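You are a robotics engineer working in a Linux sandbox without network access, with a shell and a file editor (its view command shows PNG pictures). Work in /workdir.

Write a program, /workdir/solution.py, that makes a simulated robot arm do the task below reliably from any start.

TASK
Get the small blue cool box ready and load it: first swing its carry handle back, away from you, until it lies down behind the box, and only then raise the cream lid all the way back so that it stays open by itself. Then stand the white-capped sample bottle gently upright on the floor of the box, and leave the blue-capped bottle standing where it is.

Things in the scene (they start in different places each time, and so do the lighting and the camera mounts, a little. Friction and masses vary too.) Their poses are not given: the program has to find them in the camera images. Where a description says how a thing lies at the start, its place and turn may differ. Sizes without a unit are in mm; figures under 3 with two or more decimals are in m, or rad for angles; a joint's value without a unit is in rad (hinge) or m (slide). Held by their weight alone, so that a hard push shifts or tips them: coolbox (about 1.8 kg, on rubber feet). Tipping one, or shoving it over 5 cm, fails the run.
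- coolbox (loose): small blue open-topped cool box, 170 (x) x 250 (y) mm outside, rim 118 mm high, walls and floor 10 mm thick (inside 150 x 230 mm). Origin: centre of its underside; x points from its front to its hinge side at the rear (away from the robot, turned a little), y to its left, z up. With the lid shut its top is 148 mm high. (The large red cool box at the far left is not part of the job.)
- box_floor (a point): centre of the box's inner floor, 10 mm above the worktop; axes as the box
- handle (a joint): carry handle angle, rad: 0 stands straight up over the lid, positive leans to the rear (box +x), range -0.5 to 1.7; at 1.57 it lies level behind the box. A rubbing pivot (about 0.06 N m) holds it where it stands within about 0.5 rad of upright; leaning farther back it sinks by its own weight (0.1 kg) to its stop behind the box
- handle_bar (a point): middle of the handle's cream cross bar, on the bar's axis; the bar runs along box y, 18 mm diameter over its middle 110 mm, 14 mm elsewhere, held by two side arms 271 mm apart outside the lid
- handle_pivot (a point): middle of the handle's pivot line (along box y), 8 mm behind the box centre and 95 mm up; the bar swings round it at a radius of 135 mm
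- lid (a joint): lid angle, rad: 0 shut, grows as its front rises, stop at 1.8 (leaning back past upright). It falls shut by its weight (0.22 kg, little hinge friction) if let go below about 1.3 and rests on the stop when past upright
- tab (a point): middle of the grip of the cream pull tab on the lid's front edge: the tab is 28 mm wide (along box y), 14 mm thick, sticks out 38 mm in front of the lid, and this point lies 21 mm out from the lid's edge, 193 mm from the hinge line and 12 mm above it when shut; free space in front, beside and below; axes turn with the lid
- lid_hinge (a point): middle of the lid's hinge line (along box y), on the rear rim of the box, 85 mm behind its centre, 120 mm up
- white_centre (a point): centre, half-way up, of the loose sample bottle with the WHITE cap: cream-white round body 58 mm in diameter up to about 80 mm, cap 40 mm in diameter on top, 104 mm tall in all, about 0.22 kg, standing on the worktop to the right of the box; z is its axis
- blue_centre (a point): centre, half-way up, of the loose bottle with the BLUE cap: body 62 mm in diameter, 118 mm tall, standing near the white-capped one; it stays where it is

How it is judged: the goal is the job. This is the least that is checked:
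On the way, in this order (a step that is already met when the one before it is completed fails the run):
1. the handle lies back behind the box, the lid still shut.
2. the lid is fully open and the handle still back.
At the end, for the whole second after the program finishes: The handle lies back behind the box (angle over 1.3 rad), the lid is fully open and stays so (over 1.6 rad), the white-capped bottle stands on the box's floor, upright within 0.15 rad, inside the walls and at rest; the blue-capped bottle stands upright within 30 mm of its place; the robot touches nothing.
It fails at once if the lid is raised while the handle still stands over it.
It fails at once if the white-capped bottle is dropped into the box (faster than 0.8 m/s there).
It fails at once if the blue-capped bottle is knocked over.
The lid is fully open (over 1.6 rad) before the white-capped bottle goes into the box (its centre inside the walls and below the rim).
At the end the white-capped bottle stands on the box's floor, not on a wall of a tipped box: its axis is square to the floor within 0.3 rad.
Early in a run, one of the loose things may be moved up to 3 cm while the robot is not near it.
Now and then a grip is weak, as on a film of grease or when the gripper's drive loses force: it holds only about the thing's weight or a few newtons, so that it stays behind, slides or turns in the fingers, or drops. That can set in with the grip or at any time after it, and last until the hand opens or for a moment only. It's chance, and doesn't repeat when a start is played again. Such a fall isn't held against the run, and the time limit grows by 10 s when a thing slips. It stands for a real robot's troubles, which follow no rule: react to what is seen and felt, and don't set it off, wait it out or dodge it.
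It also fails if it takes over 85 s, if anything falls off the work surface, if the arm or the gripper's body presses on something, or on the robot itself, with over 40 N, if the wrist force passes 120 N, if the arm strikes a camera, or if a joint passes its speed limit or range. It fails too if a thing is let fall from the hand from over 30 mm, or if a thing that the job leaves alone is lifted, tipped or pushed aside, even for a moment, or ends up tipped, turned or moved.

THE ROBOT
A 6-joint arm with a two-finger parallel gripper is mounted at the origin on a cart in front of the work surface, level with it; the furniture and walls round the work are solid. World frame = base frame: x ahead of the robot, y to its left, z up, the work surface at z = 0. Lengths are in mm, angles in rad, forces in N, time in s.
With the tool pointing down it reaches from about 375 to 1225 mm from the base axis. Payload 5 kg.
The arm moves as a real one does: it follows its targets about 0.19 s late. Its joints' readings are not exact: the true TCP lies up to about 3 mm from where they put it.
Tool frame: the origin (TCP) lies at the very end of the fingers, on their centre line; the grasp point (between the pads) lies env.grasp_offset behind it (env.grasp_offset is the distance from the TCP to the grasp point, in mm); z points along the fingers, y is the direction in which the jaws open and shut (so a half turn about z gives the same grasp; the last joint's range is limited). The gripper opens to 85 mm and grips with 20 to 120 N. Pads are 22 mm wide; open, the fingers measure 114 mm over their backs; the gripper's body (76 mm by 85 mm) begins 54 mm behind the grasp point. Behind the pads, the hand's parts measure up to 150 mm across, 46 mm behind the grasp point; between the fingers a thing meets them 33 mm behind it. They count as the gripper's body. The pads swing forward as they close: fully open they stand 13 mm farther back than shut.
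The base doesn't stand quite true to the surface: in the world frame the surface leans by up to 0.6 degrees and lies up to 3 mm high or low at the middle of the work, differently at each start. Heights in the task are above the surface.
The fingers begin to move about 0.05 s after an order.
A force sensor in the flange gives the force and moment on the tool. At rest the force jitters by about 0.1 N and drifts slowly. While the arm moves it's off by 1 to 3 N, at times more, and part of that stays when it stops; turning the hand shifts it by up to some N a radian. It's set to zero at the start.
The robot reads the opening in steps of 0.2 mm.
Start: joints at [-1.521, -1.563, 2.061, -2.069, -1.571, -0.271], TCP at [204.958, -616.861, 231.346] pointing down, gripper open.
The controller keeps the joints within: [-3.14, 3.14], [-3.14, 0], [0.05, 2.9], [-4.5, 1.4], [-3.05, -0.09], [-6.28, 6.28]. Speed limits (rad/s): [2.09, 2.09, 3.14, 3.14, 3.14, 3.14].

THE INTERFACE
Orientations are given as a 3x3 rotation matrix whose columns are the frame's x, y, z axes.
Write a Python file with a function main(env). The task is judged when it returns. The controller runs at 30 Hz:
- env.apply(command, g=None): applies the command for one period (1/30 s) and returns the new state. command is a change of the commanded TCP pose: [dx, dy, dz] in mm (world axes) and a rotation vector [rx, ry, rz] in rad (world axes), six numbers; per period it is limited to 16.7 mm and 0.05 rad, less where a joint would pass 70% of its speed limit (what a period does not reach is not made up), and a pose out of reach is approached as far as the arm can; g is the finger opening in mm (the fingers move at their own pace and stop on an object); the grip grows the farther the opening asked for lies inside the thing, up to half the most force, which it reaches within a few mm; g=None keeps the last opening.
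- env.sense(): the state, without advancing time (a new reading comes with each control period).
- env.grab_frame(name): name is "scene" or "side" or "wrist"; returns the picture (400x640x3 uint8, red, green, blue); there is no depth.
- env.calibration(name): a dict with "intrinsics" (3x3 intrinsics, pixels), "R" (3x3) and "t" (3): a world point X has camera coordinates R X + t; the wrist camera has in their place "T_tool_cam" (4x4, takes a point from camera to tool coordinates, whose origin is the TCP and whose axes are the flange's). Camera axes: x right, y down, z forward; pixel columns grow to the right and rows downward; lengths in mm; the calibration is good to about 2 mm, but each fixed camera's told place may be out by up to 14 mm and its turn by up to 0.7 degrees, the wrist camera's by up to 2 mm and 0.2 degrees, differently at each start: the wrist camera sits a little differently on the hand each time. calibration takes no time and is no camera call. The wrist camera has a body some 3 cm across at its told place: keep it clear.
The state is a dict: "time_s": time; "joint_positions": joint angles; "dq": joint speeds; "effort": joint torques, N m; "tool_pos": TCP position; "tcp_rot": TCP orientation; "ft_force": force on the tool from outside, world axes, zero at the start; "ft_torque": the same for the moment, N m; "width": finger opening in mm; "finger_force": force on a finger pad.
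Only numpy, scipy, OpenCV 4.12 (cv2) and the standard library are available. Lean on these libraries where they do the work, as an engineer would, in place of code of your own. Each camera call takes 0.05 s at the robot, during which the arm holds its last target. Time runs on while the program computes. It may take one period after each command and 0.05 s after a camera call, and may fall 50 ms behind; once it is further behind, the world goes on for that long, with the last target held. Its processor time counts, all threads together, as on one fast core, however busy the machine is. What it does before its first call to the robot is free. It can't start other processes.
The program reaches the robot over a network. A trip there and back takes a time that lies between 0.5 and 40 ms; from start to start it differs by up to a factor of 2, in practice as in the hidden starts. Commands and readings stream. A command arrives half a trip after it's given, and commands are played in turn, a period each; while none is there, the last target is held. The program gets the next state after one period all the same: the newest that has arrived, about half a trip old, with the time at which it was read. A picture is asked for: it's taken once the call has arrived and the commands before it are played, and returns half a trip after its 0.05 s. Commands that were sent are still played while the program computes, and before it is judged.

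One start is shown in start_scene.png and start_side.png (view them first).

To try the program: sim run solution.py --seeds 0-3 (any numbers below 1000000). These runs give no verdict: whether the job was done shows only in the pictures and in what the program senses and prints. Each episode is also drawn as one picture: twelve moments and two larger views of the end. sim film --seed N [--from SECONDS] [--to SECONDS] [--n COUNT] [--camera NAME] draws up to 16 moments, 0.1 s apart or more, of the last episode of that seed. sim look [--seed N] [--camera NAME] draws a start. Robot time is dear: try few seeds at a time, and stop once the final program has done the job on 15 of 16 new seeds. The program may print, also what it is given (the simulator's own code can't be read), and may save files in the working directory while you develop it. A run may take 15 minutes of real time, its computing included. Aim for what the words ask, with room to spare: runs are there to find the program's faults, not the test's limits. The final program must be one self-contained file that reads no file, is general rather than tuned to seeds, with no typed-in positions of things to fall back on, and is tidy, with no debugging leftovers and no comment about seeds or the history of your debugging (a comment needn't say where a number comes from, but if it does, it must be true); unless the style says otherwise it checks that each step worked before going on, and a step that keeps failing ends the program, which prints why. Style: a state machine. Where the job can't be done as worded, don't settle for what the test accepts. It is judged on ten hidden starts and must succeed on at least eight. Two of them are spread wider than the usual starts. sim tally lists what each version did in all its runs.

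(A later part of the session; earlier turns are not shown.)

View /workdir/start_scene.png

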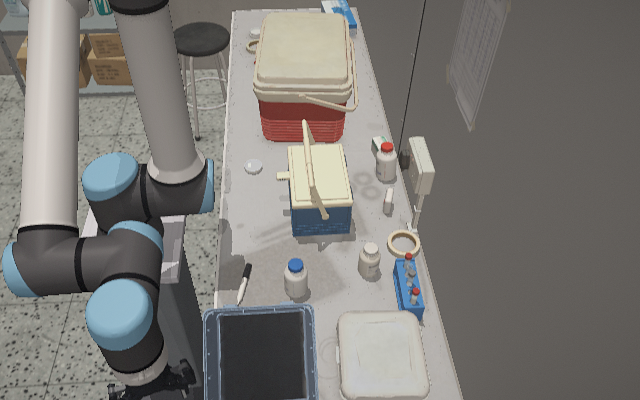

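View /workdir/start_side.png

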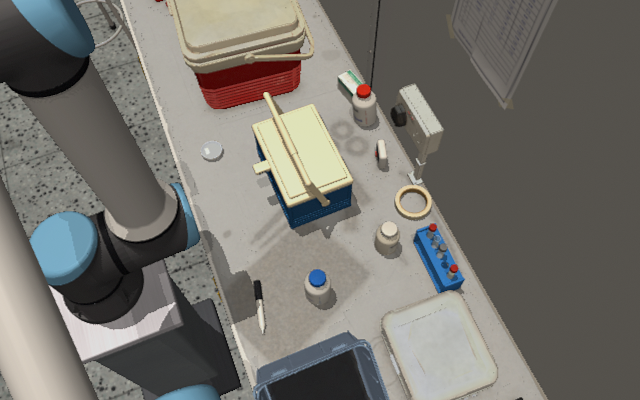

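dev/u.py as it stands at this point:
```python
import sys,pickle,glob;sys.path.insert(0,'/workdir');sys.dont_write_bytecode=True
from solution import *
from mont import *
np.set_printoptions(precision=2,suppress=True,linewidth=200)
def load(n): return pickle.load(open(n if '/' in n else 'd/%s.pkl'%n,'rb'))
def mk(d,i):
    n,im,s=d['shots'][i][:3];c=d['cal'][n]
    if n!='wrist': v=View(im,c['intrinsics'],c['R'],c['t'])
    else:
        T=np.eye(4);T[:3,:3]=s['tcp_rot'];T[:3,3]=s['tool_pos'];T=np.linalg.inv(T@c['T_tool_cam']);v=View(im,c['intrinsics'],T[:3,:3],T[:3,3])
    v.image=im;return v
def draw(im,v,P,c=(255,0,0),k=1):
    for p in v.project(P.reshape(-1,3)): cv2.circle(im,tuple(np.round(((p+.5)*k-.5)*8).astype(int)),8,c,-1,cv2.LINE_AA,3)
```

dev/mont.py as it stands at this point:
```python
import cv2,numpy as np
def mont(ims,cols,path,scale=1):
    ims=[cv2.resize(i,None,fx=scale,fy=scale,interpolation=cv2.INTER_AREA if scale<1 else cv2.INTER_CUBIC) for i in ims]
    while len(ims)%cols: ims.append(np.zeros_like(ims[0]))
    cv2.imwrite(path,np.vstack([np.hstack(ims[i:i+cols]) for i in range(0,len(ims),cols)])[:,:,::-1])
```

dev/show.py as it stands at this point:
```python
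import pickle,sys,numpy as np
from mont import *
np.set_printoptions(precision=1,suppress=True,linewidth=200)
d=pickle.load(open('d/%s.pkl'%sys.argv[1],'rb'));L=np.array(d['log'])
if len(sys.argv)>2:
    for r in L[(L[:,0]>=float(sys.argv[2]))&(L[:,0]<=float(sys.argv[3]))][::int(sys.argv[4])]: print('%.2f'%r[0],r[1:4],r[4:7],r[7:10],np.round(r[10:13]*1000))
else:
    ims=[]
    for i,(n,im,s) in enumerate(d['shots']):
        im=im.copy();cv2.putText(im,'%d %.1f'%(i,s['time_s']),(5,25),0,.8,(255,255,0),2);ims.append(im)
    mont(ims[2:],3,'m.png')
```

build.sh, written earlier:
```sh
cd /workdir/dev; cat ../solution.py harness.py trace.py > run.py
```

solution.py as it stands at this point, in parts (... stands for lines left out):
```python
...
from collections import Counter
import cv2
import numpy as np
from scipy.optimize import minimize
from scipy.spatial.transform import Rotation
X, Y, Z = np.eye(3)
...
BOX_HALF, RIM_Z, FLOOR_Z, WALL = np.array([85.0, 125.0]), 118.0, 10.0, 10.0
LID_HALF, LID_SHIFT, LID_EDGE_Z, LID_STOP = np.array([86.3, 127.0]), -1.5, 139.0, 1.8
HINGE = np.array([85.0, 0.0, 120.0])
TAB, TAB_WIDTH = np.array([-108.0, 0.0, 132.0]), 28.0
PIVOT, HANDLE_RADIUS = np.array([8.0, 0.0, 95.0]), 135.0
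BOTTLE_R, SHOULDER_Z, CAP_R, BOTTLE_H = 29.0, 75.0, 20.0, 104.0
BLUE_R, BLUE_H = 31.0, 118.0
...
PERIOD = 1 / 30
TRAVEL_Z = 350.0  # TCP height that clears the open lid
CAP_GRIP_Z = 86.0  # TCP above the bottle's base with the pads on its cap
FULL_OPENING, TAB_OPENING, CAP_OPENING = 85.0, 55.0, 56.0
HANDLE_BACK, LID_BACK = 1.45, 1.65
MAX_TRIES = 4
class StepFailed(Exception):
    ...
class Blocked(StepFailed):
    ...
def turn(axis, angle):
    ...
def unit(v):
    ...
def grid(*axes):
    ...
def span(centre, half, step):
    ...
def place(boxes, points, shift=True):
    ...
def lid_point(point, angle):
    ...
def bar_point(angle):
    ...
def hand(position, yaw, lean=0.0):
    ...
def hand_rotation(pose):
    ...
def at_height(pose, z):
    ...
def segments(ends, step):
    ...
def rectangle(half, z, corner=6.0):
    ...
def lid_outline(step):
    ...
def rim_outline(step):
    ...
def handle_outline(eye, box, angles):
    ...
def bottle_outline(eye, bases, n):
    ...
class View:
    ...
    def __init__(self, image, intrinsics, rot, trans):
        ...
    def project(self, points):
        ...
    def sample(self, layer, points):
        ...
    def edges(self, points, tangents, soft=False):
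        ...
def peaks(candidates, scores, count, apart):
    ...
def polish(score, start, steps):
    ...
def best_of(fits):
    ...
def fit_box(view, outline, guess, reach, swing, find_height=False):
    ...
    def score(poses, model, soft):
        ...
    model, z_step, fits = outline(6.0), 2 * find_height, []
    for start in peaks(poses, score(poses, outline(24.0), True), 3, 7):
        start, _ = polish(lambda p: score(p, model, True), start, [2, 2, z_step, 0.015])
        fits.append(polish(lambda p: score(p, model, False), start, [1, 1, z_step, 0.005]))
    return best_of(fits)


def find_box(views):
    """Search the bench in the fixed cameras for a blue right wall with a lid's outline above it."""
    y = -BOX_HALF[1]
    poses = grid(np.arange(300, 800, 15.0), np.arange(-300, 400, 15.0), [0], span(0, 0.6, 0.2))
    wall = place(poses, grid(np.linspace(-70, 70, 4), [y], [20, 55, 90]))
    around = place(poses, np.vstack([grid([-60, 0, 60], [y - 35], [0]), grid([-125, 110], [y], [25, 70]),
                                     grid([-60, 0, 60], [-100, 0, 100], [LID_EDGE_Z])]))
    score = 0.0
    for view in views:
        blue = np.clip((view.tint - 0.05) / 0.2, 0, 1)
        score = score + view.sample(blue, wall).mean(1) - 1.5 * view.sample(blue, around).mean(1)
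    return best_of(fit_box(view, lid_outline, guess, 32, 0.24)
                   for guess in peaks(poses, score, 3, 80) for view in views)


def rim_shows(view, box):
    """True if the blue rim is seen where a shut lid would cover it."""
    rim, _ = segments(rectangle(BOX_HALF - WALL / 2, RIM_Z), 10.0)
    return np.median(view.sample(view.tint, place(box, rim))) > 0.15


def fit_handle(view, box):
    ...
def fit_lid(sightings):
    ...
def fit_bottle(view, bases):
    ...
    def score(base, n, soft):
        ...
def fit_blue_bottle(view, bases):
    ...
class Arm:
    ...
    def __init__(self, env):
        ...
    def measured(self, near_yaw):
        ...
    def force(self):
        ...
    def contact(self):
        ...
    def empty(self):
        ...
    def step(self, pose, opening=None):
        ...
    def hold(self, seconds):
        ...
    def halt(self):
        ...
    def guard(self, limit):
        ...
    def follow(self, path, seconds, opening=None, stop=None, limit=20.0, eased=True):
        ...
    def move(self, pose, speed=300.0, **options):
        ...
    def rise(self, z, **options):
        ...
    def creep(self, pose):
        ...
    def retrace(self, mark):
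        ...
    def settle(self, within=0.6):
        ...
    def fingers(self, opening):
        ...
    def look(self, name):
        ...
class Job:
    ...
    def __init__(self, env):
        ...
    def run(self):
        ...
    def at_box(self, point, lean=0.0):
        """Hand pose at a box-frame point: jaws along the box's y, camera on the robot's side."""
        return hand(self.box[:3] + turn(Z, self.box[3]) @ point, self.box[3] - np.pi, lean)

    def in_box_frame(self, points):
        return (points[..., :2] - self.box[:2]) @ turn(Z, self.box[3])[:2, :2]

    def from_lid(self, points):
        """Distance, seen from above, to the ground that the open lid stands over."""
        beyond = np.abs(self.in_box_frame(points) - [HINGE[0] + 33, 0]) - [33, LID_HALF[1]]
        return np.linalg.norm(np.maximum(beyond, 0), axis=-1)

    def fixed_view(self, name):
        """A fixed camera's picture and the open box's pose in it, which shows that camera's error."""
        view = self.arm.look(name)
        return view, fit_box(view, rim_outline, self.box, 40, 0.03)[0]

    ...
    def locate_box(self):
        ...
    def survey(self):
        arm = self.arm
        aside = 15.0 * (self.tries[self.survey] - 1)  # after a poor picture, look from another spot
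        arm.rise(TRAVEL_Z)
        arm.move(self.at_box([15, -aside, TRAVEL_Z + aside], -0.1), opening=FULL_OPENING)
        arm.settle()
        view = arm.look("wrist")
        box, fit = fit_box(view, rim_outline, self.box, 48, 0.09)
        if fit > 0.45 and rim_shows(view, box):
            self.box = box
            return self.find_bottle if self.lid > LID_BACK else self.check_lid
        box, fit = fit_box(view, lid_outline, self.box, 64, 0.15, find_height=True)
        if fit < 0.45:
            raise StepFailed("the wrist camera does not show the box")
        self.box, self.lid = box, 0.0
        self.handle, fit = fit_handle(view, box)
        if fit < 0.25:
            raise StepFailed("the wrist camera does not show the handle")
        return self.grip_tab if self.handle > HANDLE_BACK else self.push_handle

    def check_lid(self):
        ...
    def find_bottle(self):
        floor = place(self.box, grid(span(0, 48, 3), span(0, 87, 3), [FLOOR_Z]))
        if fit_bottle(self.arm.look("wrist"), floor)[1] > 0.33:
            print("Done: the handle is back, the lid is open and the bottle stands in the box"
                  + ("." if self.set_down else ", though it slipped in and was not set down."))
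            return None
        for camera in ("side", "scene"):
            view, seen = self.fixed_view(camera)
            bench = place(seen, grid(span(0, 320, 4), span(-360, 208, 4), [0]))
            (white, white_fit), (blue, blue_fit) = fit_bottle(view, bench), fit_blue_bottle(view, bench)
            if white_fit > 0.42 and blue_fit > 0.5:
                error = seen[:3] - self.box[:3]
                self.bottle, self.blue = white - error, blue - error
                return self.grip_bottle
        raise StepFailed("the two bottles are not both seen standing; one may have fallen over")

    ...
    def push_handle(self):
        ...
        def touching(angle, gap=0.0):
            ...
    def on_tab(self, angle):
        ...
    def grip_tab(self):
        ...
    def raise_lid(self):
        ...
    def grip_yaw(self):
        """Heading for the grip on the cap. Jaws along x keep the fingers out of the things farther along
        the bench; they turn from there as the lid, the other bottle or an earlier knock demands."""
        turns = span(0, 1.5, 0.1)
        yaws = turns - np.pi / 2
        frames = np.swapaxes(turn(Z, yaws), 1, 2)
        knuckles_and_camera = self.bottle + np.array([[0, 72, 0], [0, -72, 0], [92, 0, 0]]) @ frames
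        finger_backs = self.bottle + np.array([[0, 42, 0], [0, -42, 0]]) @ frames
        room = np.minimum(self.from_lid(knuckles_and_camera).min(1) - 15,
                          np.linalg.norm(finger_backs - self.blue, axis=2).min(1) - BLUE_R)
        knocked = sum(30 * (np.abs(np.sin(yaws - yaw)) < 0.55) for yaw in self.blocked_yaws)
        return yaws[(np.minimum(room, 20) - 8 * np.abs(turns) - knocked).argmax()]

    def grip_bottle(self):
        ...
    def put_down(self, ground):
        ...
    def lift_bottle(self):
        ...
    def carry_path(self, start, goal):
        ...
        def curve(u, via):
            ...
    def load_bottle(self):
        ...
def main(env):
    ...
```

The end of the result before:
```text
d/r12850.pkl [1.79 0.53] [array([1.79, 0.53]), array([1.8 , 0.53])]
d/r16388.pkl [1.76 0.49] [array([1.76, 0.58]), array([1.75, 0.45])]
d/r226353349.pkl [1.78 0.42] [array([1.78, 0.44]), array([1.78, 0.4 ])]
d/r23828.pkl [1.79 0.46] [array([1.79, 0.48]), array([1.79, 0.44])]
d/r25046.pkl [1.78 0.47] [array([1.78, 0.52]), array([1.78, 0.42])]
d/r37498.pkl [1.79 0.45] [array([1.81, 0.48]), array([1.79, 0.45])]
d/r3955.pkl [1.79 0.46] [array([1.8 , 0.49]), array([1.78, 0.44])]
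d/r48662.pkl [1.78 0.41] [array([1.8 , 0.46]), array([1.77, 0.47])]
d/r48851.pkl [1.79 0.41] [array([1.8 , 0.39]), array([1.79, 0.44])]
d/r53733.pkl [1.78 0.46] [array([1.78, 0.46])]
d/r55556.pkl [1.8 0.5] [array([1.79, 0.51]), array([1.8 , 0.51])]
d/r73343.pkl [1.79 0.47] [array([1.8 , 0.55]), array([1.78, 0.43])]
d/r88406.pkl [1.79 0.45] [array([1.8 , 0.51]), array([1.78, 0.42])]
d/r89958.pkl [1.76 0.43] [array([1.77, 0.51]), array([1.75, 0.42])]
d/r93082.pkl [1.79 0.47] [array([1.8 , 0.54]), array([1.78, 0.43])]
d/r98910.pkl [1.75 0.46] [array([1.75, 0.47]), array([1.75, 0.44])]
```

```bash
cd /workdir; mkdir -p dev/lk; for s in $(seq 100 179); do sim look --seed $s --camera side >/dev/null; mv pics/look_$s.png dev/lk/; done; cd dev; cat > t12.py <<'E'
from u import *
d=load('r55556');ref=d['shots'][1][1];c=d['cal']['side']
sift=cv2.SIFT_create();g=lambda i:cv2.equalizeHist(cv2.cvtColor(i,cv2.COLOR_RGB2GRAY))
m=np.zeros((400,640),np.uint8);m[:,190:]=255
k0,d0=sift.detectAndCompute(g(ref),m);R=[]
for s in range(100,180):
    im=cv2.imread(f'lk/look_{s}.png')[:,:,::-1].copy();k,dd=sift.detectAndCompute(g(im),m)
    M=[a for a,b in cv2.BFMatcher().knnMatch(dd,d0,2) if a.distance<.8*b.distance]
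    H,_=cv2.estimateAffinePartial2D(np.float32([k[a.queryIdx].pt for a in M]),np.float32([k0[a.trainIdx].pt for a in M]))
    v=View(cv2.warpAffine(im,H,(640,400),borderMode=cv2.BORDER_REPLICATE),c['intrinsics'],c['R'],c['t'])
    b,f=find_box([v]);B=place(b,grid(span(0,320,4),span(-360,208,4),[0]));w,wf=fit_bottle(v,B);u,uf=fit_blue_bottle(v,B)
    l=(w-b[:3])@turn(Z,b[3]);R.append([s,*b[[0,1,3]],f,*w[:2],wf,*u[:2],uf,np.linalg.norm(w-u),*l[:2]])
R=np.array(R);N='seed bx by yaw fit wx wy wfit ux uy ufit dist lx ly'.split()
for i,n in enumerate(N[1:],1):
    o=np.argsort(R[:,i]);print(n,[(int(R[j,0]),round(float(R[j,i]),2)) for j in list(o[:3])+list(o[-3:])])
E
python3 t12.py
```

```text
mv: cannot stat 'pics/look_100.png': No such file or directory
mv: cannot stat 'pics/look_101.png': No such file or directory
mv: cannot stat 'pics/look_102.png': No such file or directory
mv: cannot stat 'pics/look_103.png': No such file or directory
mv: cannot stat 'pics/look_104.png': No such file or directory
mv: cannot stat 'pics/look_105.png': No such file or directory
mv: cannot stat 'pics/look_106.png': No such file or directory
mv: cannot stat 'pics/look_107.png': No such file or directory
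mv: cannot stat 'pics/look_108.png': No such file or directory
mv: cannot stat 'pics/look_109.png': No such file or directory
mv: cannot stat 'pics/look_110.png': No such file or directory
mv: cannot stat 'pics/look_111.png': No such file or directory
mv: cannot stat 'pics/look_112.png': No such file or directory
mv: cannot stat 'pics/look_113.png': No such file or directory
mv: cannot stat 'pics/look_114.png': No such file or directory
mv: cannot stat 'pics/look_115.png': No such file or directory
mv: cannot stat 'pics/look_116.png': No such file or directory
mv: cannot stat 'pics/look_117.png': No such file or directory
mv: cannot stat 'pics/look_118.png': No such file or directory
mv: cannot stat 'pics/look_119.png': No such file or directory
mv: cannot stat 'pics/look_120.png': No such file or directory
mv: cannot stat 'pics/look_121.png': No such file or directory
mv: cannot stat 'pics/look_122.png': No such file or directory
mv: cannot stat 'pics/look_123.png': No such file or directory
mv: cannot stat 'pics/look_124.png': No such file or directory
mv: cannot stat 'pics/look_125.png': No such file or directory
mv: cannot stat 'pics/look_126.png': No such file or directory
mv: cannot stat 'pics/look_127.png': No such file or directory
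mv: cannot stat 'pics/look_128.png': No such file or directory
mv: cannot stat 'pics/look_129.png': No such file or directory
mv: cannot stat 'pics/look_130.png': No such file or directory
mv: cannot stat 'pics/look_131.png': No such file or directory
mv: cannot stat 'pics/look_132.png': No such file or directory
mv: cannot stat 'pics/look_133.png': No such file or directory
mv: cannot stat 'pics/look_134.png': No such file or directory
mv: cannot stat 'pics/look_135.png': No such file or directory
mv: cannot stat 'pics/look_136.png': No such file or directory
mv: cannot stat 'pics/look_137.png': No such file or directory
mv: cannot stat 'pics/look_138.png': No such file or directory
mv: cannot stat 'pics/look_139.png': No such file or directory
mv: cannot stat 'pics/look_140.png': No such file or directory
mv: cannot stat 'pics/look_141.png': No such file or directory
mv: cannot stat 'pics/look_142.png': No such file or directory
mv: cannot stat 'pics/look_143.png': No such file or directory
mv: cannot stat 'pics/look_144.png': No such file or directory
mv: cannot stat 'pics/look_145.png': No such file or directory
mv: cannot stat 'pics/look_146.png': No such file or directory
mv: cannot stat 'pics/look_147.png': No such file or directory
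mv: cannot stat 'pics/look_148.png': No such file or directory
mv: cannot stat 'pics/look_149.png': No such file or directory
mv: cannot stat 'pics/look_150.png': No such file or directory
mv: cannot stat 'pics/look_151.png': No such file or directory
mv: cannot stat 'pics/look_152.png': No such file or directory
mv: cannot stat 'pics/look_153.png': No such file or directory
mv: cannot stat 'pics/look_154.png': No such file or directory
mv: cannot stat 'pics/look_155.png': No such file or directory
mv: cannot stat 'pics/look_156.png': No such file or directory
mv: cannot stat 'pics/look_157.png': No such file or directory
mv: cannot stat 'pics/look_158.png': No such file or directory
mv: cannot stat 'pics/look_159.png': No such file or directory
mv: cannot stat 'pics/look_160.png': No such file or directory
mv: cannot stat 'pics/look_161.png': No such file or directory
mv: cannot stat 'pics/look_162.png': No such file or directory
mv: cannot stat 'pics/look_163.png': No such file or directory
mv: cannot stat 'pics/look_164.png': No such file or directory
mv: cannot stat 'pics/look_165.png': No such file or directory
mv: cannot stat 'pics/look_166.png': No such file or directory
mv: cannot stat 'pics/look_167.png': No such file or directory
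mv: cannot stat 'pics/look_168.png': No such file or directory
mv: cannot stat 'pics/look_169.png': No such file or directory
mv: cannot stat 'pics/look_170.png': No such file or directory
mv: cannot stat 'pics/look_171.png': No such file or directory
mv: cannot stat 'pics/look_172.png': No such file or directory
mv: cannot stat 'pics/look_173.png': No such file or directory
mv: cannot stat 'pics/look_174.png': No such file or directory
mv: cannot stat 'pics/look_175.png': No such file or directory
mv: cannot stat 'pics/look_176.png': No such file or directory
mv: cannot stat 'pics/look_177.png': No such file or directory
mv: cannot stat 'pics/look_178.png': No such file or directory
mv: cannot stat 'pics/look_179.png': No such file or directory
[ WARN:0@0.297] global loadsave.cpp:275 findDecoder imread_('lk/look_100.png'): can't open/read file: check file path/integrity
Traceback (most recent call last):
  File "/workdir/dev/t12.py", line 7, in <module>
    im=cv2.imread(f'lk/look_{s}.png')[:,:,::-1].copy();k,dd=sift.detectAndCompute(g(im),m)
       ~~~~~~~~~~~~~~~~~~~~~~~~~~~~~~^^^^^^^^^^
TypeError: 'NoneType' object is not subscriptable
```

```bash
cd /workdir; ls pics | grep look | sort -t_ -k2 -n | (head -8; tail -3); ls pics | grep -c look
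```

```text
look_1.png
look_2.png
look_3.png
look_4.png
look_5.png
look_6.png
look_7.png
look_8.png
86
```

```bash
cd /workdir; for s in $(seq 100 179); do mv pics/look_$((s-93)).png dev/lk/look_$s.png; done; cd dev; python3 t12.py
```

```text
bx [(124, 335.5), (141, 495.67), (159, 503.61), (151, 598.31), (174, 599.63), (127, 607.38)]
by [(124, -254.08), (123, -21.29), (152, -12.48), (179, 221.03), (159, 222.71), (169, 224.15)]
yaw [(112, -0.2), (100, -0.18), (175, -0.18), (126, 0.18), (170, 0.19), (142, 0.19)]
fit [(124, 0.35), (160, 0.42), (176, 0.45), (122, 0.67), (119, 0.68), (102, 0.68)]
wx [(174, 379.64), (167, 396.21), (176, 408.95), (172, 679.11), (179, 686.02), (158, 689.74)]
wy [(124, -421.68), (134, -296.4), (174, -289.38), (141, -81.88), (161, -70.89), (137, -67.58)]
wfit [(124, 0.14), (123, 0.33), (106, 0.53), (161, 0.7), (170, 0.7), (175, 0.7)]
ux [(125, 382.16), (161, 405.25), (165, 406.44), (112, 662.88), (152, 671.79), (164, 704.25)]
uy [(124, -455.1), (130, -277.4), (125, -277.34), (161, -156.49), (144, -155.13), (164, -130.05)]
ufit [(124, 0.35), (136, 0.8), (157, 0.97), (166, 1.0), (165, 1.0), (179, 1.0)]
dist [(123, 43.64), (124, 49.73), (116, 90.5), (172, 260.57), (167, 262.23), (174, 263.43)]
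lx [(176, -222.28), (174, -208.43), (134, -207.24), (102, 165.64), (122, 191.87), (179, 210.69)]
ly [(169, -493.81), (147, -465.82), (134, -450.03), (127, -183.83), (107, -179.69), (124, -166.81)]
```

```bash
cd /workdir/dev; python3 -c "
from mont import *
mont([cv2.imread(f'lk/look_{s}.png')[:,:,::-1] for s in (124,123,160,176,107,127)],3,'m.png')"
```

View /workdir/dev/m.png

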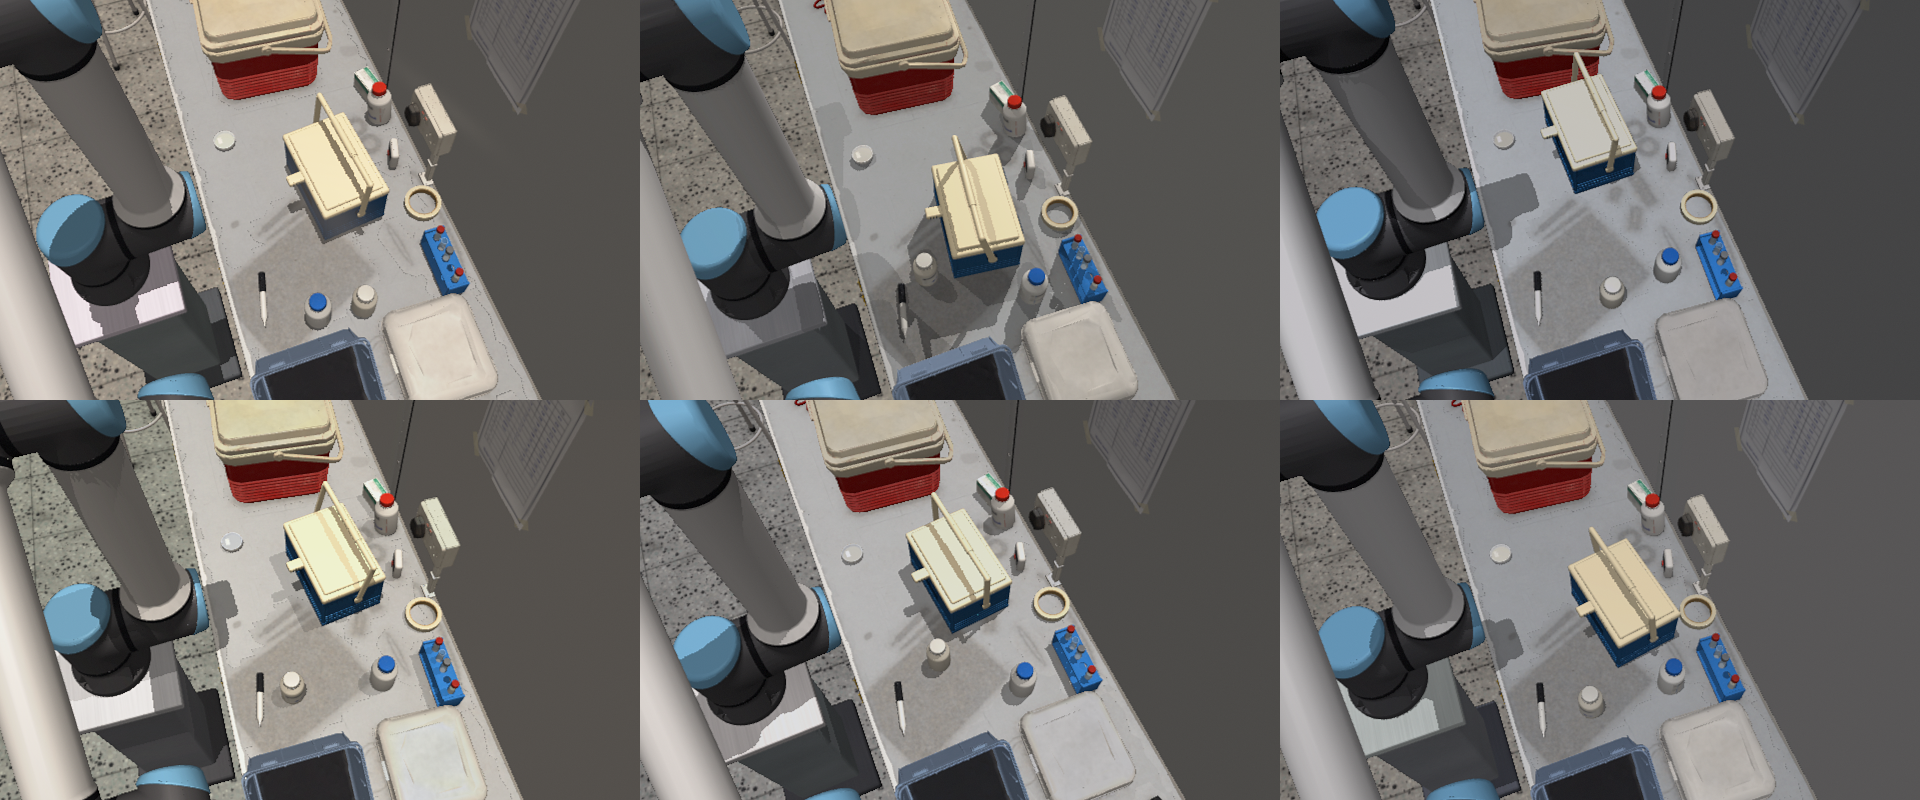

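```bash
cd /workdir; python3 - <<'E'
c=open('solution.py').read()
def rep(a,b):
    global c
    assert c.count(a)==1,(a,c.count(a)); c=c.replace(a,b)
a=c.index("def find_box(");b=c.index("def rim_shows(")
c=c[:a]+'''def find_box(views):
    """Search the bench for the shut lid's outline; the pose that all the fixed cameras agree on best."""
    poses = grid(np.arange(350, 760, 8.0), np.arange(-250, 400, 8.0), [0], span(0, 0.56, 0.07))
    points, tangents = lid_outline(40.0)
    points, tangents, fits = place(poses, points), place(poses, tangents, False), []
    for view in views:
        for guess in peaks(poses, view.edges(points, tangents, True).mean(1), 2, 60):
            boxes, scores = zip(*(fit_box(v, lid_outline, guess, 44, 0.06) for v in views))
            fits.append((boxes[np.argmax(scores)], np.mean(scores)))
    return best_of(fits)


'''+c[b:]
rep('''            bench = place(seen, grid(span(0, 320, 4), span(-360, 208, 4), [0]))
''','''            bench = place(seen, grid(span(0, 320, 4), span(-300, 300, 4), [0]))
            bench = bench[self.from_box(bench + self.box[:3] - seen[:3]) > 15]
''')
rep('''            view, seen = self.fixed_view(camera)
            bench = place(seen, grid(span(0, 320, 4), span(-300, 300, 4), [0]))
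            bench = bench[self.from_box(bench + self.box[:3] - seen[:3]) > 15]
            (white, white_fit), (blue, blue_fit) = fit_bottle(view, bench), fit_blue_bottle(view, bench)
            if white_fit > 0.42 and blue_fit > 0.5:
                error = seen[:3] - self.box[:3]
''','''            view, seen = self.fixed_view(camera)
            error = seen[:3] - self.box[:3]
            white, white_fit = fit_bottle(view, bench + error)
            blue, blue_fit = fit_blue_bottle(view, bench + error)
            if white_fit > 0.42 and blue_fit > 0.5:
''')
rep('''        for camera in ("side", "scene"):
''','''        bench = place(self.box, grid(span(0, 320, 4), span(-300, 300, 4), [0]))
        bench = bench[self.from_box(bench) > 15]
        for camera in ("side", "scene"):
''')
rep('''    def from_lid(self, points):
        """Distance, seen from above, to the ground that the open lid stands over."""
        beyond = np.abs(self.in_box_frame(points) - [HINGE[0] + 33, 0]) - [33, LID_HALF[1]]
        return np.linalg.norm(np.maximum(beyond, 0), axis=-1)
''','''    def from_box(self, points, centre=(0, 0), half=BOX_HALF):
        """Distance, seen from above, to the box or to another rectangle in its frame."""
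        return np.linalg.norm(np.maximum(np.abs(self.in_box_frame(points) - centre) - half, 0), axis=-1)

    def from_lid(self, points):
        """Distance, seen from above, to the ground that the open lid and the handle stand over."""
        return self.from_box(points, (HINGE[0] + 33, 0), (33, LID_HALF[1]))
''')
rep("open lid and the handle stand over","open lid stands over")
rep('''        room = np.minimum(self.from_lid(knuckles_and_camera).min(1) - 15,
                          np.linalg.norm(finger_backs - self.blue, axis=2).min(1) - BLUE_R)
''','''        room = np.c_[self.from_lid(knuckles_and_camera) - 15, self.from_box(finger_backs) - 10,
                     np.linalg.norm(finger_backs - self.blue, axis=2) - BLUE_R].min(1)
''')
rep("as the lid, the other bottle or an earlier knock demands","as the box, the other bottle or an earlier knock demands")
open('solution.py','w').write(c)
E
cd dev; sed -i 's/span(-360,208,4),\[0\]));/span(-300,300,4),[0]));l=(B-b[:3])@turn(Z,b[3]);B=B[np.linalg.norm(np.maximum(np.abs(l[:,:2])-BOX_HALF,0),axis=1)>15];/' t12.py; python3 t12.py; cat > t13.py <<'E'
from u import *
import time
for f in sorted(glob.glob('d/r*.pkl')):
    d=load(f);t=time.process_time();b,s=find_box([mk(d,0),mk(d,1)]);t=time.process_time()-t;g,q=fit_box(mk(d,2),lid_outline,b,64,.15,True);print(f,b-g,round(s,2),round(q,2),round(t,2))
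E
python3 t13.py
```

```text
bx [(141, 495.73), (159, 503.64), (133, 506.13), (151, 598.3), (174, 599.68), (127, 607.42)]
by [(123, -21.24), (152, -12.52), (129, -2.05), (179, 221.07), (159, 222.76), (169, 224.14)]
yaw [(112, -0.2), (100, -0.18), (175, -0.18), (126, 0.19), (170, 0.19), (142, 0.19)]
fit [(160, 0.42), (176, 0.45), (116, 0.46), (122, 0.67), (119, 0.68), (102, 0.68)]
wx [(174, 379.64), (167, 396.18), (176, 408.97), (172, 679.11), (179, 686.02), (158, 689.84)]
wy [(134, -296.47), (174, -289.4), (147, -275.2), (141, -81.86), (161, -70.97), (137, -67.58)]
wfit [(106, 0.53), (177, 0.58), (174, 0.59), (161, 0.7), (170, 0.7), (175, 0.7)]
ux [(125, 382.12), (161, 405.36), (165, 406.44), (112, 662.93), (152, 671.97), (164, 704.37)]
uy [(130, -277.37), (125, -277.21), (155, -269.13), (161, -156.53), (144, -155.08), (164, -129.9)]
ufit [(136, 0.8), (157, 0.97), (178, 0.97), (166, 1.0), (165, 1.0), (179, 1.0)]
dist [(116, 90.48), (136, 92.5), (106, 97.34), (167, 262.16), (174, 263.49), (123, 264.72)]
lx [(176, -222.34), (174, -208.49), (134, -207.23), (102, 165.66), (122, 191.97), (179, 210.51)]
ly [(169, -493.93), (147, -465.85), (134, -450.0), (127, -183.79), (107, -179.63), (123, -103.79)]
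d/r12850.pkl [ 4.61  1.78  4.02 -0.  ] 0.64 0.76 0.82
d/r16388.pkl [  4.14 -15.68  -1.61  -0.01] 0.65 0.76 0.76
d/r226353349.pkl [ -0.73 -15.63   0.54  -0.03] 0.59 0.75 0.78
d/r23493.pkl [ -3.16 -11.03   1.03  -0.01] 0.54 0.73 0.74
d/r23828.pkl [-22.6   18.39  -0.89  -0.02] 0.64 0.73 0.73
d/r25046.pkl [-9.92  3.19 -1.38 -0.  ] 0.67 0.77 0.8
d/r37498.pkl [-7.31 -4.98 -1.08 -0.01] 0.58 0.72 0.8
d/r3886.pkl [-28.69  -0.4   -3.36  -0.01] 0.63 0.68 0.78
d/r3955.pkl [ 1.79 13.37 -3.69 -0.  ] 0.57 0.66 0.86
d/r48662.pkl [35.64  0.36 -0.23 -0.  ] 0.65 0.7 0.8
d/r48851.pkl [-11.2    5.07   1.08  -0.01] 0.59 0.72 0.78
d/r53733.pkl [-18.59  17.42  -2.98  -0.01] 0.64 0.62 0.85
d/r55556.pkl [ 9.77 12.57 -0.74 -0.01] 0.66 0.74 0.76
d/r58242.pkl [ -1.5  -22.22   0.09  -0.03] 0.52 0.72 0.72
d/r73343.pkl [-23.05 -28.23  -4.48  -0.01] 0.61 0.71 0.74
d/r88406.pkl [-4.23 -0.46 -1.08 -0.02] 0.53 0.69 0.72
d/r89958.pkl [ 10.75 -19.42   0.88  -0.01] 0.57 0.75 0.75
d/r93082.pkl [  7.95 -10.18  -2.54  -0.01] 0.63 0.72 0.7
d/r98910.pkl [  7.1  -15.71   1.22  -0.02] 0.63 0.74 0.72
```

```bash
cd /workdir; sed -i 's/self.box, 64, 0.15, find_height=True/self.box, 80, 0.15, find_height=True/; s/rim_outline, self.box, 40, 0.03/rim_outline, self.box, 48, 0.03/' solution.py; sed -i "s/a\[3\] >= 48/a[4] >= 0.09/" dev/trace.py; sh dev/build.sh; for s in 123 127 174 179; do sim run dev/run.py --seeds $s > dev/o$s.txt; done; cat dev/o1{23,27,74,79}.txt | grep -v -E "rim_outline| s  (survey|locate_box|find_bottle)$"
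(cat dev/run.py; echo "FAULT = lambda s, n: 15 < n['finger_force'] < 40 and n['tool_pos'][2] > 280 and n['tool_pos'][0] > s.env.X") | sed 's/s.env.X/640/' > dev/f1.py; sim run dev/f1.py --seeds 124 | grep -v rim_outline
```

```text
seed 123: ran (40.13 s, 2.02 s of it while the program computed)
  peaks (forces smoothed over 0.04 s; joint_speed as a share of its limit): {'wrist_N': 12.97, 'joint_speed': 0.53}
  printed:
    r51030
                find_box  [582.58 -39.72   0.    -0.13] 0.62
                fit_box lid_outline [598.37 -24.74   3.25  -0.11] 0.75
                fit_handle  -0.23 0.42
      4.9 s  push_handle
                fit_box lid_outline [598.47 -25.08   2.88  -0.11] 0.78
                fit_handle  1.71 0.64
     10.8 s  grip_tab
     14.0 s  raise_lid
                fit_bottle  [587.12 -92.66  12.88] 0.17
                fit_bottle  [ 423.53 -134.14    2.88] 0.64
                fit_blue_bottle  [ 648.56 -271.25    2.88] 0.98
     20.3 s  grip_bottle
                fit_bottle  [ 417.64 -131.78    2.88] 0.39
     27.9 s  lift_bottle
     28.9 s  load_bottle
                fit_bottle  [588.89 -21.3   12.88] 0.44
    Done: the handle is back, the lid is open and the bottle stands in the box.
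seed 123 drawn, picture: /workdir/pics/film_31_123.png
1 run
seed 127: ran (39.08 s, 2.02 s of it while the program computed)
  peaks (forces smoothed over 0.04 s; joint_speed as a share of its limit): {'wrist_N': 10.22, 'joint_speed': 0.57}
  printed:
    r31089
                find_box  [595.94 -32.6    0.     0.16] 0.58
                fit_box lid_outline [595.27 -17.86  -2.64   0.18] 0.78
                fit_handle  -0.14 0.63
      4.5 s  push_handle
                fit_box lid_outline [595.02 -18.24  -2.57   0.18] 0.8
                fit_handle  1.71 0.66
     10.3 s  grip_tab
     13.6 s  raise_lid
                fit_bottle  [554.7   15.1    7.43] 0.15
                fit_bottle  [ 444.47 -237.93   -2.57] 0.7
                fit_blue_bottle  [ 647.33 -251.93   -2.57] 0.98
     19.9 s  grip_bottle
                fit_bottle  [ 450.61 -232.9    -2.57] 0.39
     27.1 s  lift_bottle
     28.2 s  load_bottle
                fit_bottle  [583.35 -20.25   7.43] 0.5
    Done: the handle is back, the lid is open and the bottle stands in the box.
seed 127 drawn, picture: /workdir/pics/film_32_127.png
1 run
seed 174: ran (41.2 s, 1.98 s of it while the program computed)
  peaks (forces smoothed over 0.04 s; joint_speed as a share of its limit): {'wrist_N': 13.68, 'joint_speed': 0.56}
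  printed:
    r6131
                find_box  [582.12  11.79   0.    -0.04] 0.6
                fit_box lid_outline [610.83   4.3   -3.03  -0.02] 0.69
                fit_handle  -0.28 0.46
      4.7 s  push_handle
                fit_box lid_outline [610.62   3.67  -3.24  -0.02] 0.76
                fit_handle  1.7 0.55
     10.6 s  grip_tab
     13.9 s  raise_lid
                fit_bottle  [566.51 -67.92   6.76] 0.16
                fit_bottle  [ 363.55 -314.21   -3.24] 0.5
                fit_blue_bottle  [ 621.83 -288.11   -3.24] 0.97
     20.2 s  grip_bottle
                fit_bottle  [ 384.63 -307.7    -3.24] 0.44
     27.8 s  lift_bottle
     28.9 s  load_bottle
                fit_bottle  [596.64   6.     6.76] 0.54
    Done: the handle is back, the lid is open and the bottle stands in the box.
seed 174 drawn, picture: /workdir/pics/film_33_174.png
1 run
seed 179: ran (41.08 s, 1.96 s of it while the program computed)
  peaks (forces smoothed over 0.04 s; joint_speed as a share of its limit): {'wrist_N': 10.47, 'joint_speed': 0.62}
  printed:
    r44385
                find_box  [530.73 168.13   0.    -0.15] 0.61
                fit_box lid_outline [530.73 198.13  -3.58  -0.13] 0.73
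                fit_handle  0.16 0.56
      4.9 s  push_handle
                fit_box lid_outline [530.77 197.89  -4.25  -0.13] 0.77
                fit_handle  1.71 0.73
     10.3 s  grip_tab
     13.6 s  raise_lid
                fit_bottle  [482.22 158.68   5.75] 0.15
                fit_bottle  [ 679.26 -193.22   -4.25] 0.67
                fit_blue_bottle  [ 446.45 -284.55   -4.25] 1.0
     19.9 s  grip_bottle
                fit_bottle  [ 678.58 -177.24   -4.25] 0.47
     27.6 s  lift_bottle
     28.6 s  load_bottle
                fit_bottle  [517.37 202.38   5.75] 0.5
    Done: the handle is back, the lid is open and the bottle stands in the box.
seed 179 drawn, picture: /workdir/pics/film_34_179.png
1 run
seed 124: ran (33.37 s, 1.94 s of it while the program computed)
  peaks (forces smoothed over 0.04 s; joint_speed as a share of its limit): {'wrist_N': 7.32, 'joint_speed': 0.59}
  printed:
    r5785
      0.0 s  locate_box
                find_box  [581.39  34.5    0.     0.09] 0.59
      0.0 s  survey
                fit_box lid_outline [599.57  34.33  -2.44   0.12] 0.69
                fit_handle  0.11 0.69
      4.5 s  push_handle
      8.4 s  survey
                fit_box lid_outline [599.27  33.8   -2.26   0.12] 0.77
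                fit_handle  1.72 0.63
     10.0 s  grip_tab
     13.3 s  raise_lid
    INJECT 16.125 [641.64  38.32 296.91]
             failed: the tab slipped from the fingers
     17.2 s  survey
     18.4 s  check_lid
                fit_lid  1.22 0.33
     18.4 s  grip_tab
             failed: the fingers missed the tab
     21.7 s  survey
     22.8 s  check_lid
                fit_lid  1.22 0.33
     22.8 s  grip_tab
             failed: the fingers missed the tab
     26.2 s  survey
     27.3 s  check_lid
                fit_lid  1.22 0.33
     27.3 s  grip_tab
             failed: the fingers missed the tab
     30.6 s  survey
     31.8 s  check_lid
                fit_lid  1.22 0.33
    Giving up: grip_tab keeps failing: the fingers missed the tab.
seed 124 drawn, picture: /workdir/pics/film_35_124.png
1 run
```

```bash
cd /workdir/dev; cat > t14.py <<'E'
from u import *
d=load('r5785');b=np.array([599.27,33.8,-2.26,.12]);ims=[]
for i in (5,6):
    v=mk(d,i);f,s=fit_box(v,rim_outline,b,48,.03);print(d['shots'][i][0],f,s,fit_lid([(v,f)]))
    im=cv2.resize(v.image,None,fx=3,fy=3,interpolation=cv2.INTER_CUBIC);P=segments([rectangle(LID_HALF,z)[i] for z in (121,142) for i in (0,2)],6)[0]
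    draw(im,v,place(f,lid_point(P,1.22)),k=3);draw(im,v,place(f,rim_outline(8)[0]),(0,255,0),3);ims.append(im[150:800,700:1350])
ims.append(cv2.resize(mk(d,4).image[:,120:520],(650,650)))
mont(ims,3,'m.png')
E
python3 t14.py; python3 show.py r5785 15.9 17.2 3;python3 show.py r5785 20 21.8 4
```

View /workdir/dev/m.png

```text
scene [606.81  74.33  -2.26   0.1 ] 0.5039393901824951 (np.float64(1.22), np.float32(0.30793032))
side [579.88  36.82  -2.26   0.09] 0.64464271068573 (np.float64(1.22), np.float32(0.35978454))
15.93 [618.9  35.7 290.2] [-3.2 -7.  -3.4] [27.5 25.2 -1. ] [-1404.   585.    54.]
16.02 [630.3  37.  294. ] [-3.6 -6.9 -3.1] [27.5 25.4 -1. ] [-1472.   636.    44.]
16.12 [641.6  38.3 296.9] [-2.7 -7.1 -1.9] [27.5 25.5 -1. ] [-1513.   709.    57.]
16.23 [652.7  39.7 299.1] [-0.3 -7.3 -5.5] [29.9  3.3 33.5] [-1344.  -516.   146.]
16.32 [663.6  41.1 300.7] [-1.3 -2.   0.1] [35.3  0.  33.5] [ 57. -66. 109.]
16.43 [673.7  42.4 301.6] [-1.  -1.1  0.4] [34.8  0.  33.5] [ 104. -253.   97.]
16.52 [675.3  42.4 301.6] [-1.2 -1.6  0.4] [34.6  0.  33.5] [  61. -123.  101.]
16.62 [671.1  42.  301.3] [-1.7 -1.2  1.2] [34.4  0.  33.5] [54.  5. 83.]
16.73 [668.8  41.8 301.2] [-1.7 -1.2 -0.3] [34.2  0.  33.8] [ 35. -11.  78.]
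16.82 [667.7  41.6 301.2] [-1.8 -1.7 -0.1] [33.8  0.  -1. ] [ 67. -33.  92.]
16.93 [667.3  41.6 301.1] [-1.7 -1.8  0.5] [36.1  0.  55. ] [ 69. -37.  89.]
17.02 [667.1  41.6 301.1] [-1.6 -1.8 -0. ] [50.7  0.  55. ] [ 56. -30.  94.]
17.12 [667.1  41.6 301.1] [-1.7 -1.9  0.3] [55.  0. 55.] [ 74. -32.  89.]
20.02 [626.1  38.7 320. ] [-1.9 -1.5  0.8] [55.  0. -1.] [ 62. -39.  95.]
20.15 [626.1  38.7 316.1] [-2.1 -1.8  0.6] [55.  0. -1.] [ 68. -36.  83.]
20.28 [626.1  38.7 312.1] [-2.  -0.9  0.4] [55.  0. -1.] [ 48. -44.  84.]
20.42 [626.1  38.7 308.1] [-2.5 -1.3  0.2] [55.  0. -1.] [ 38. -67. 104.]
20.55 [626.1  38.7 304.1] [-1.9 -1.   0.6] [55.  0. -1.] [ 42. -51.  82.]
20.68 [626.1  38.7 300.1] [-1.8 -1.2  0.6] [55.  0. -1.] [ 72. -43. 100.]
20.82 [626.1  38.7 296.4] [-1.8 -1.6 -0.8] [55.  0. -1.] [ 51. -50.  84.]
20.95 [626.1  38.7 294.6] [-1.8 -1.4  0.6] [55.  0. 27.] [ 67. -45.  94.]
21.08 [626.1  38.7 294.1] [-1.7 -1.1 -0.3] [43.  0. 27.] [ 46. -46.  84.]
21.22 [626.1  38.7 294. ] [-1.7 -1.2  0.2] [27.1  0.  27. ] [ 41. -32.  72.]
21.35 [626.1  38.7 293.9] [-1.6 -1.1  0.2] [27.1  0.  55. ] [ 54. -37.  63.]
21.48 [626.1  38.7 293.9] [-1.8 -0.9  0.3] [39.1  0.  55. ] [ 55. -26.  70.]
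21.62 [626.1  38.7 293.9] [-1.7 -1.2  0.3] [54.8  0.  55. ] [ 46. -33.  73.]
21.75 [626.1  38.7 293.9] [-1.5 -1.3  0.2] [55.  0. -1.] [ 48. -36.  75.]
```

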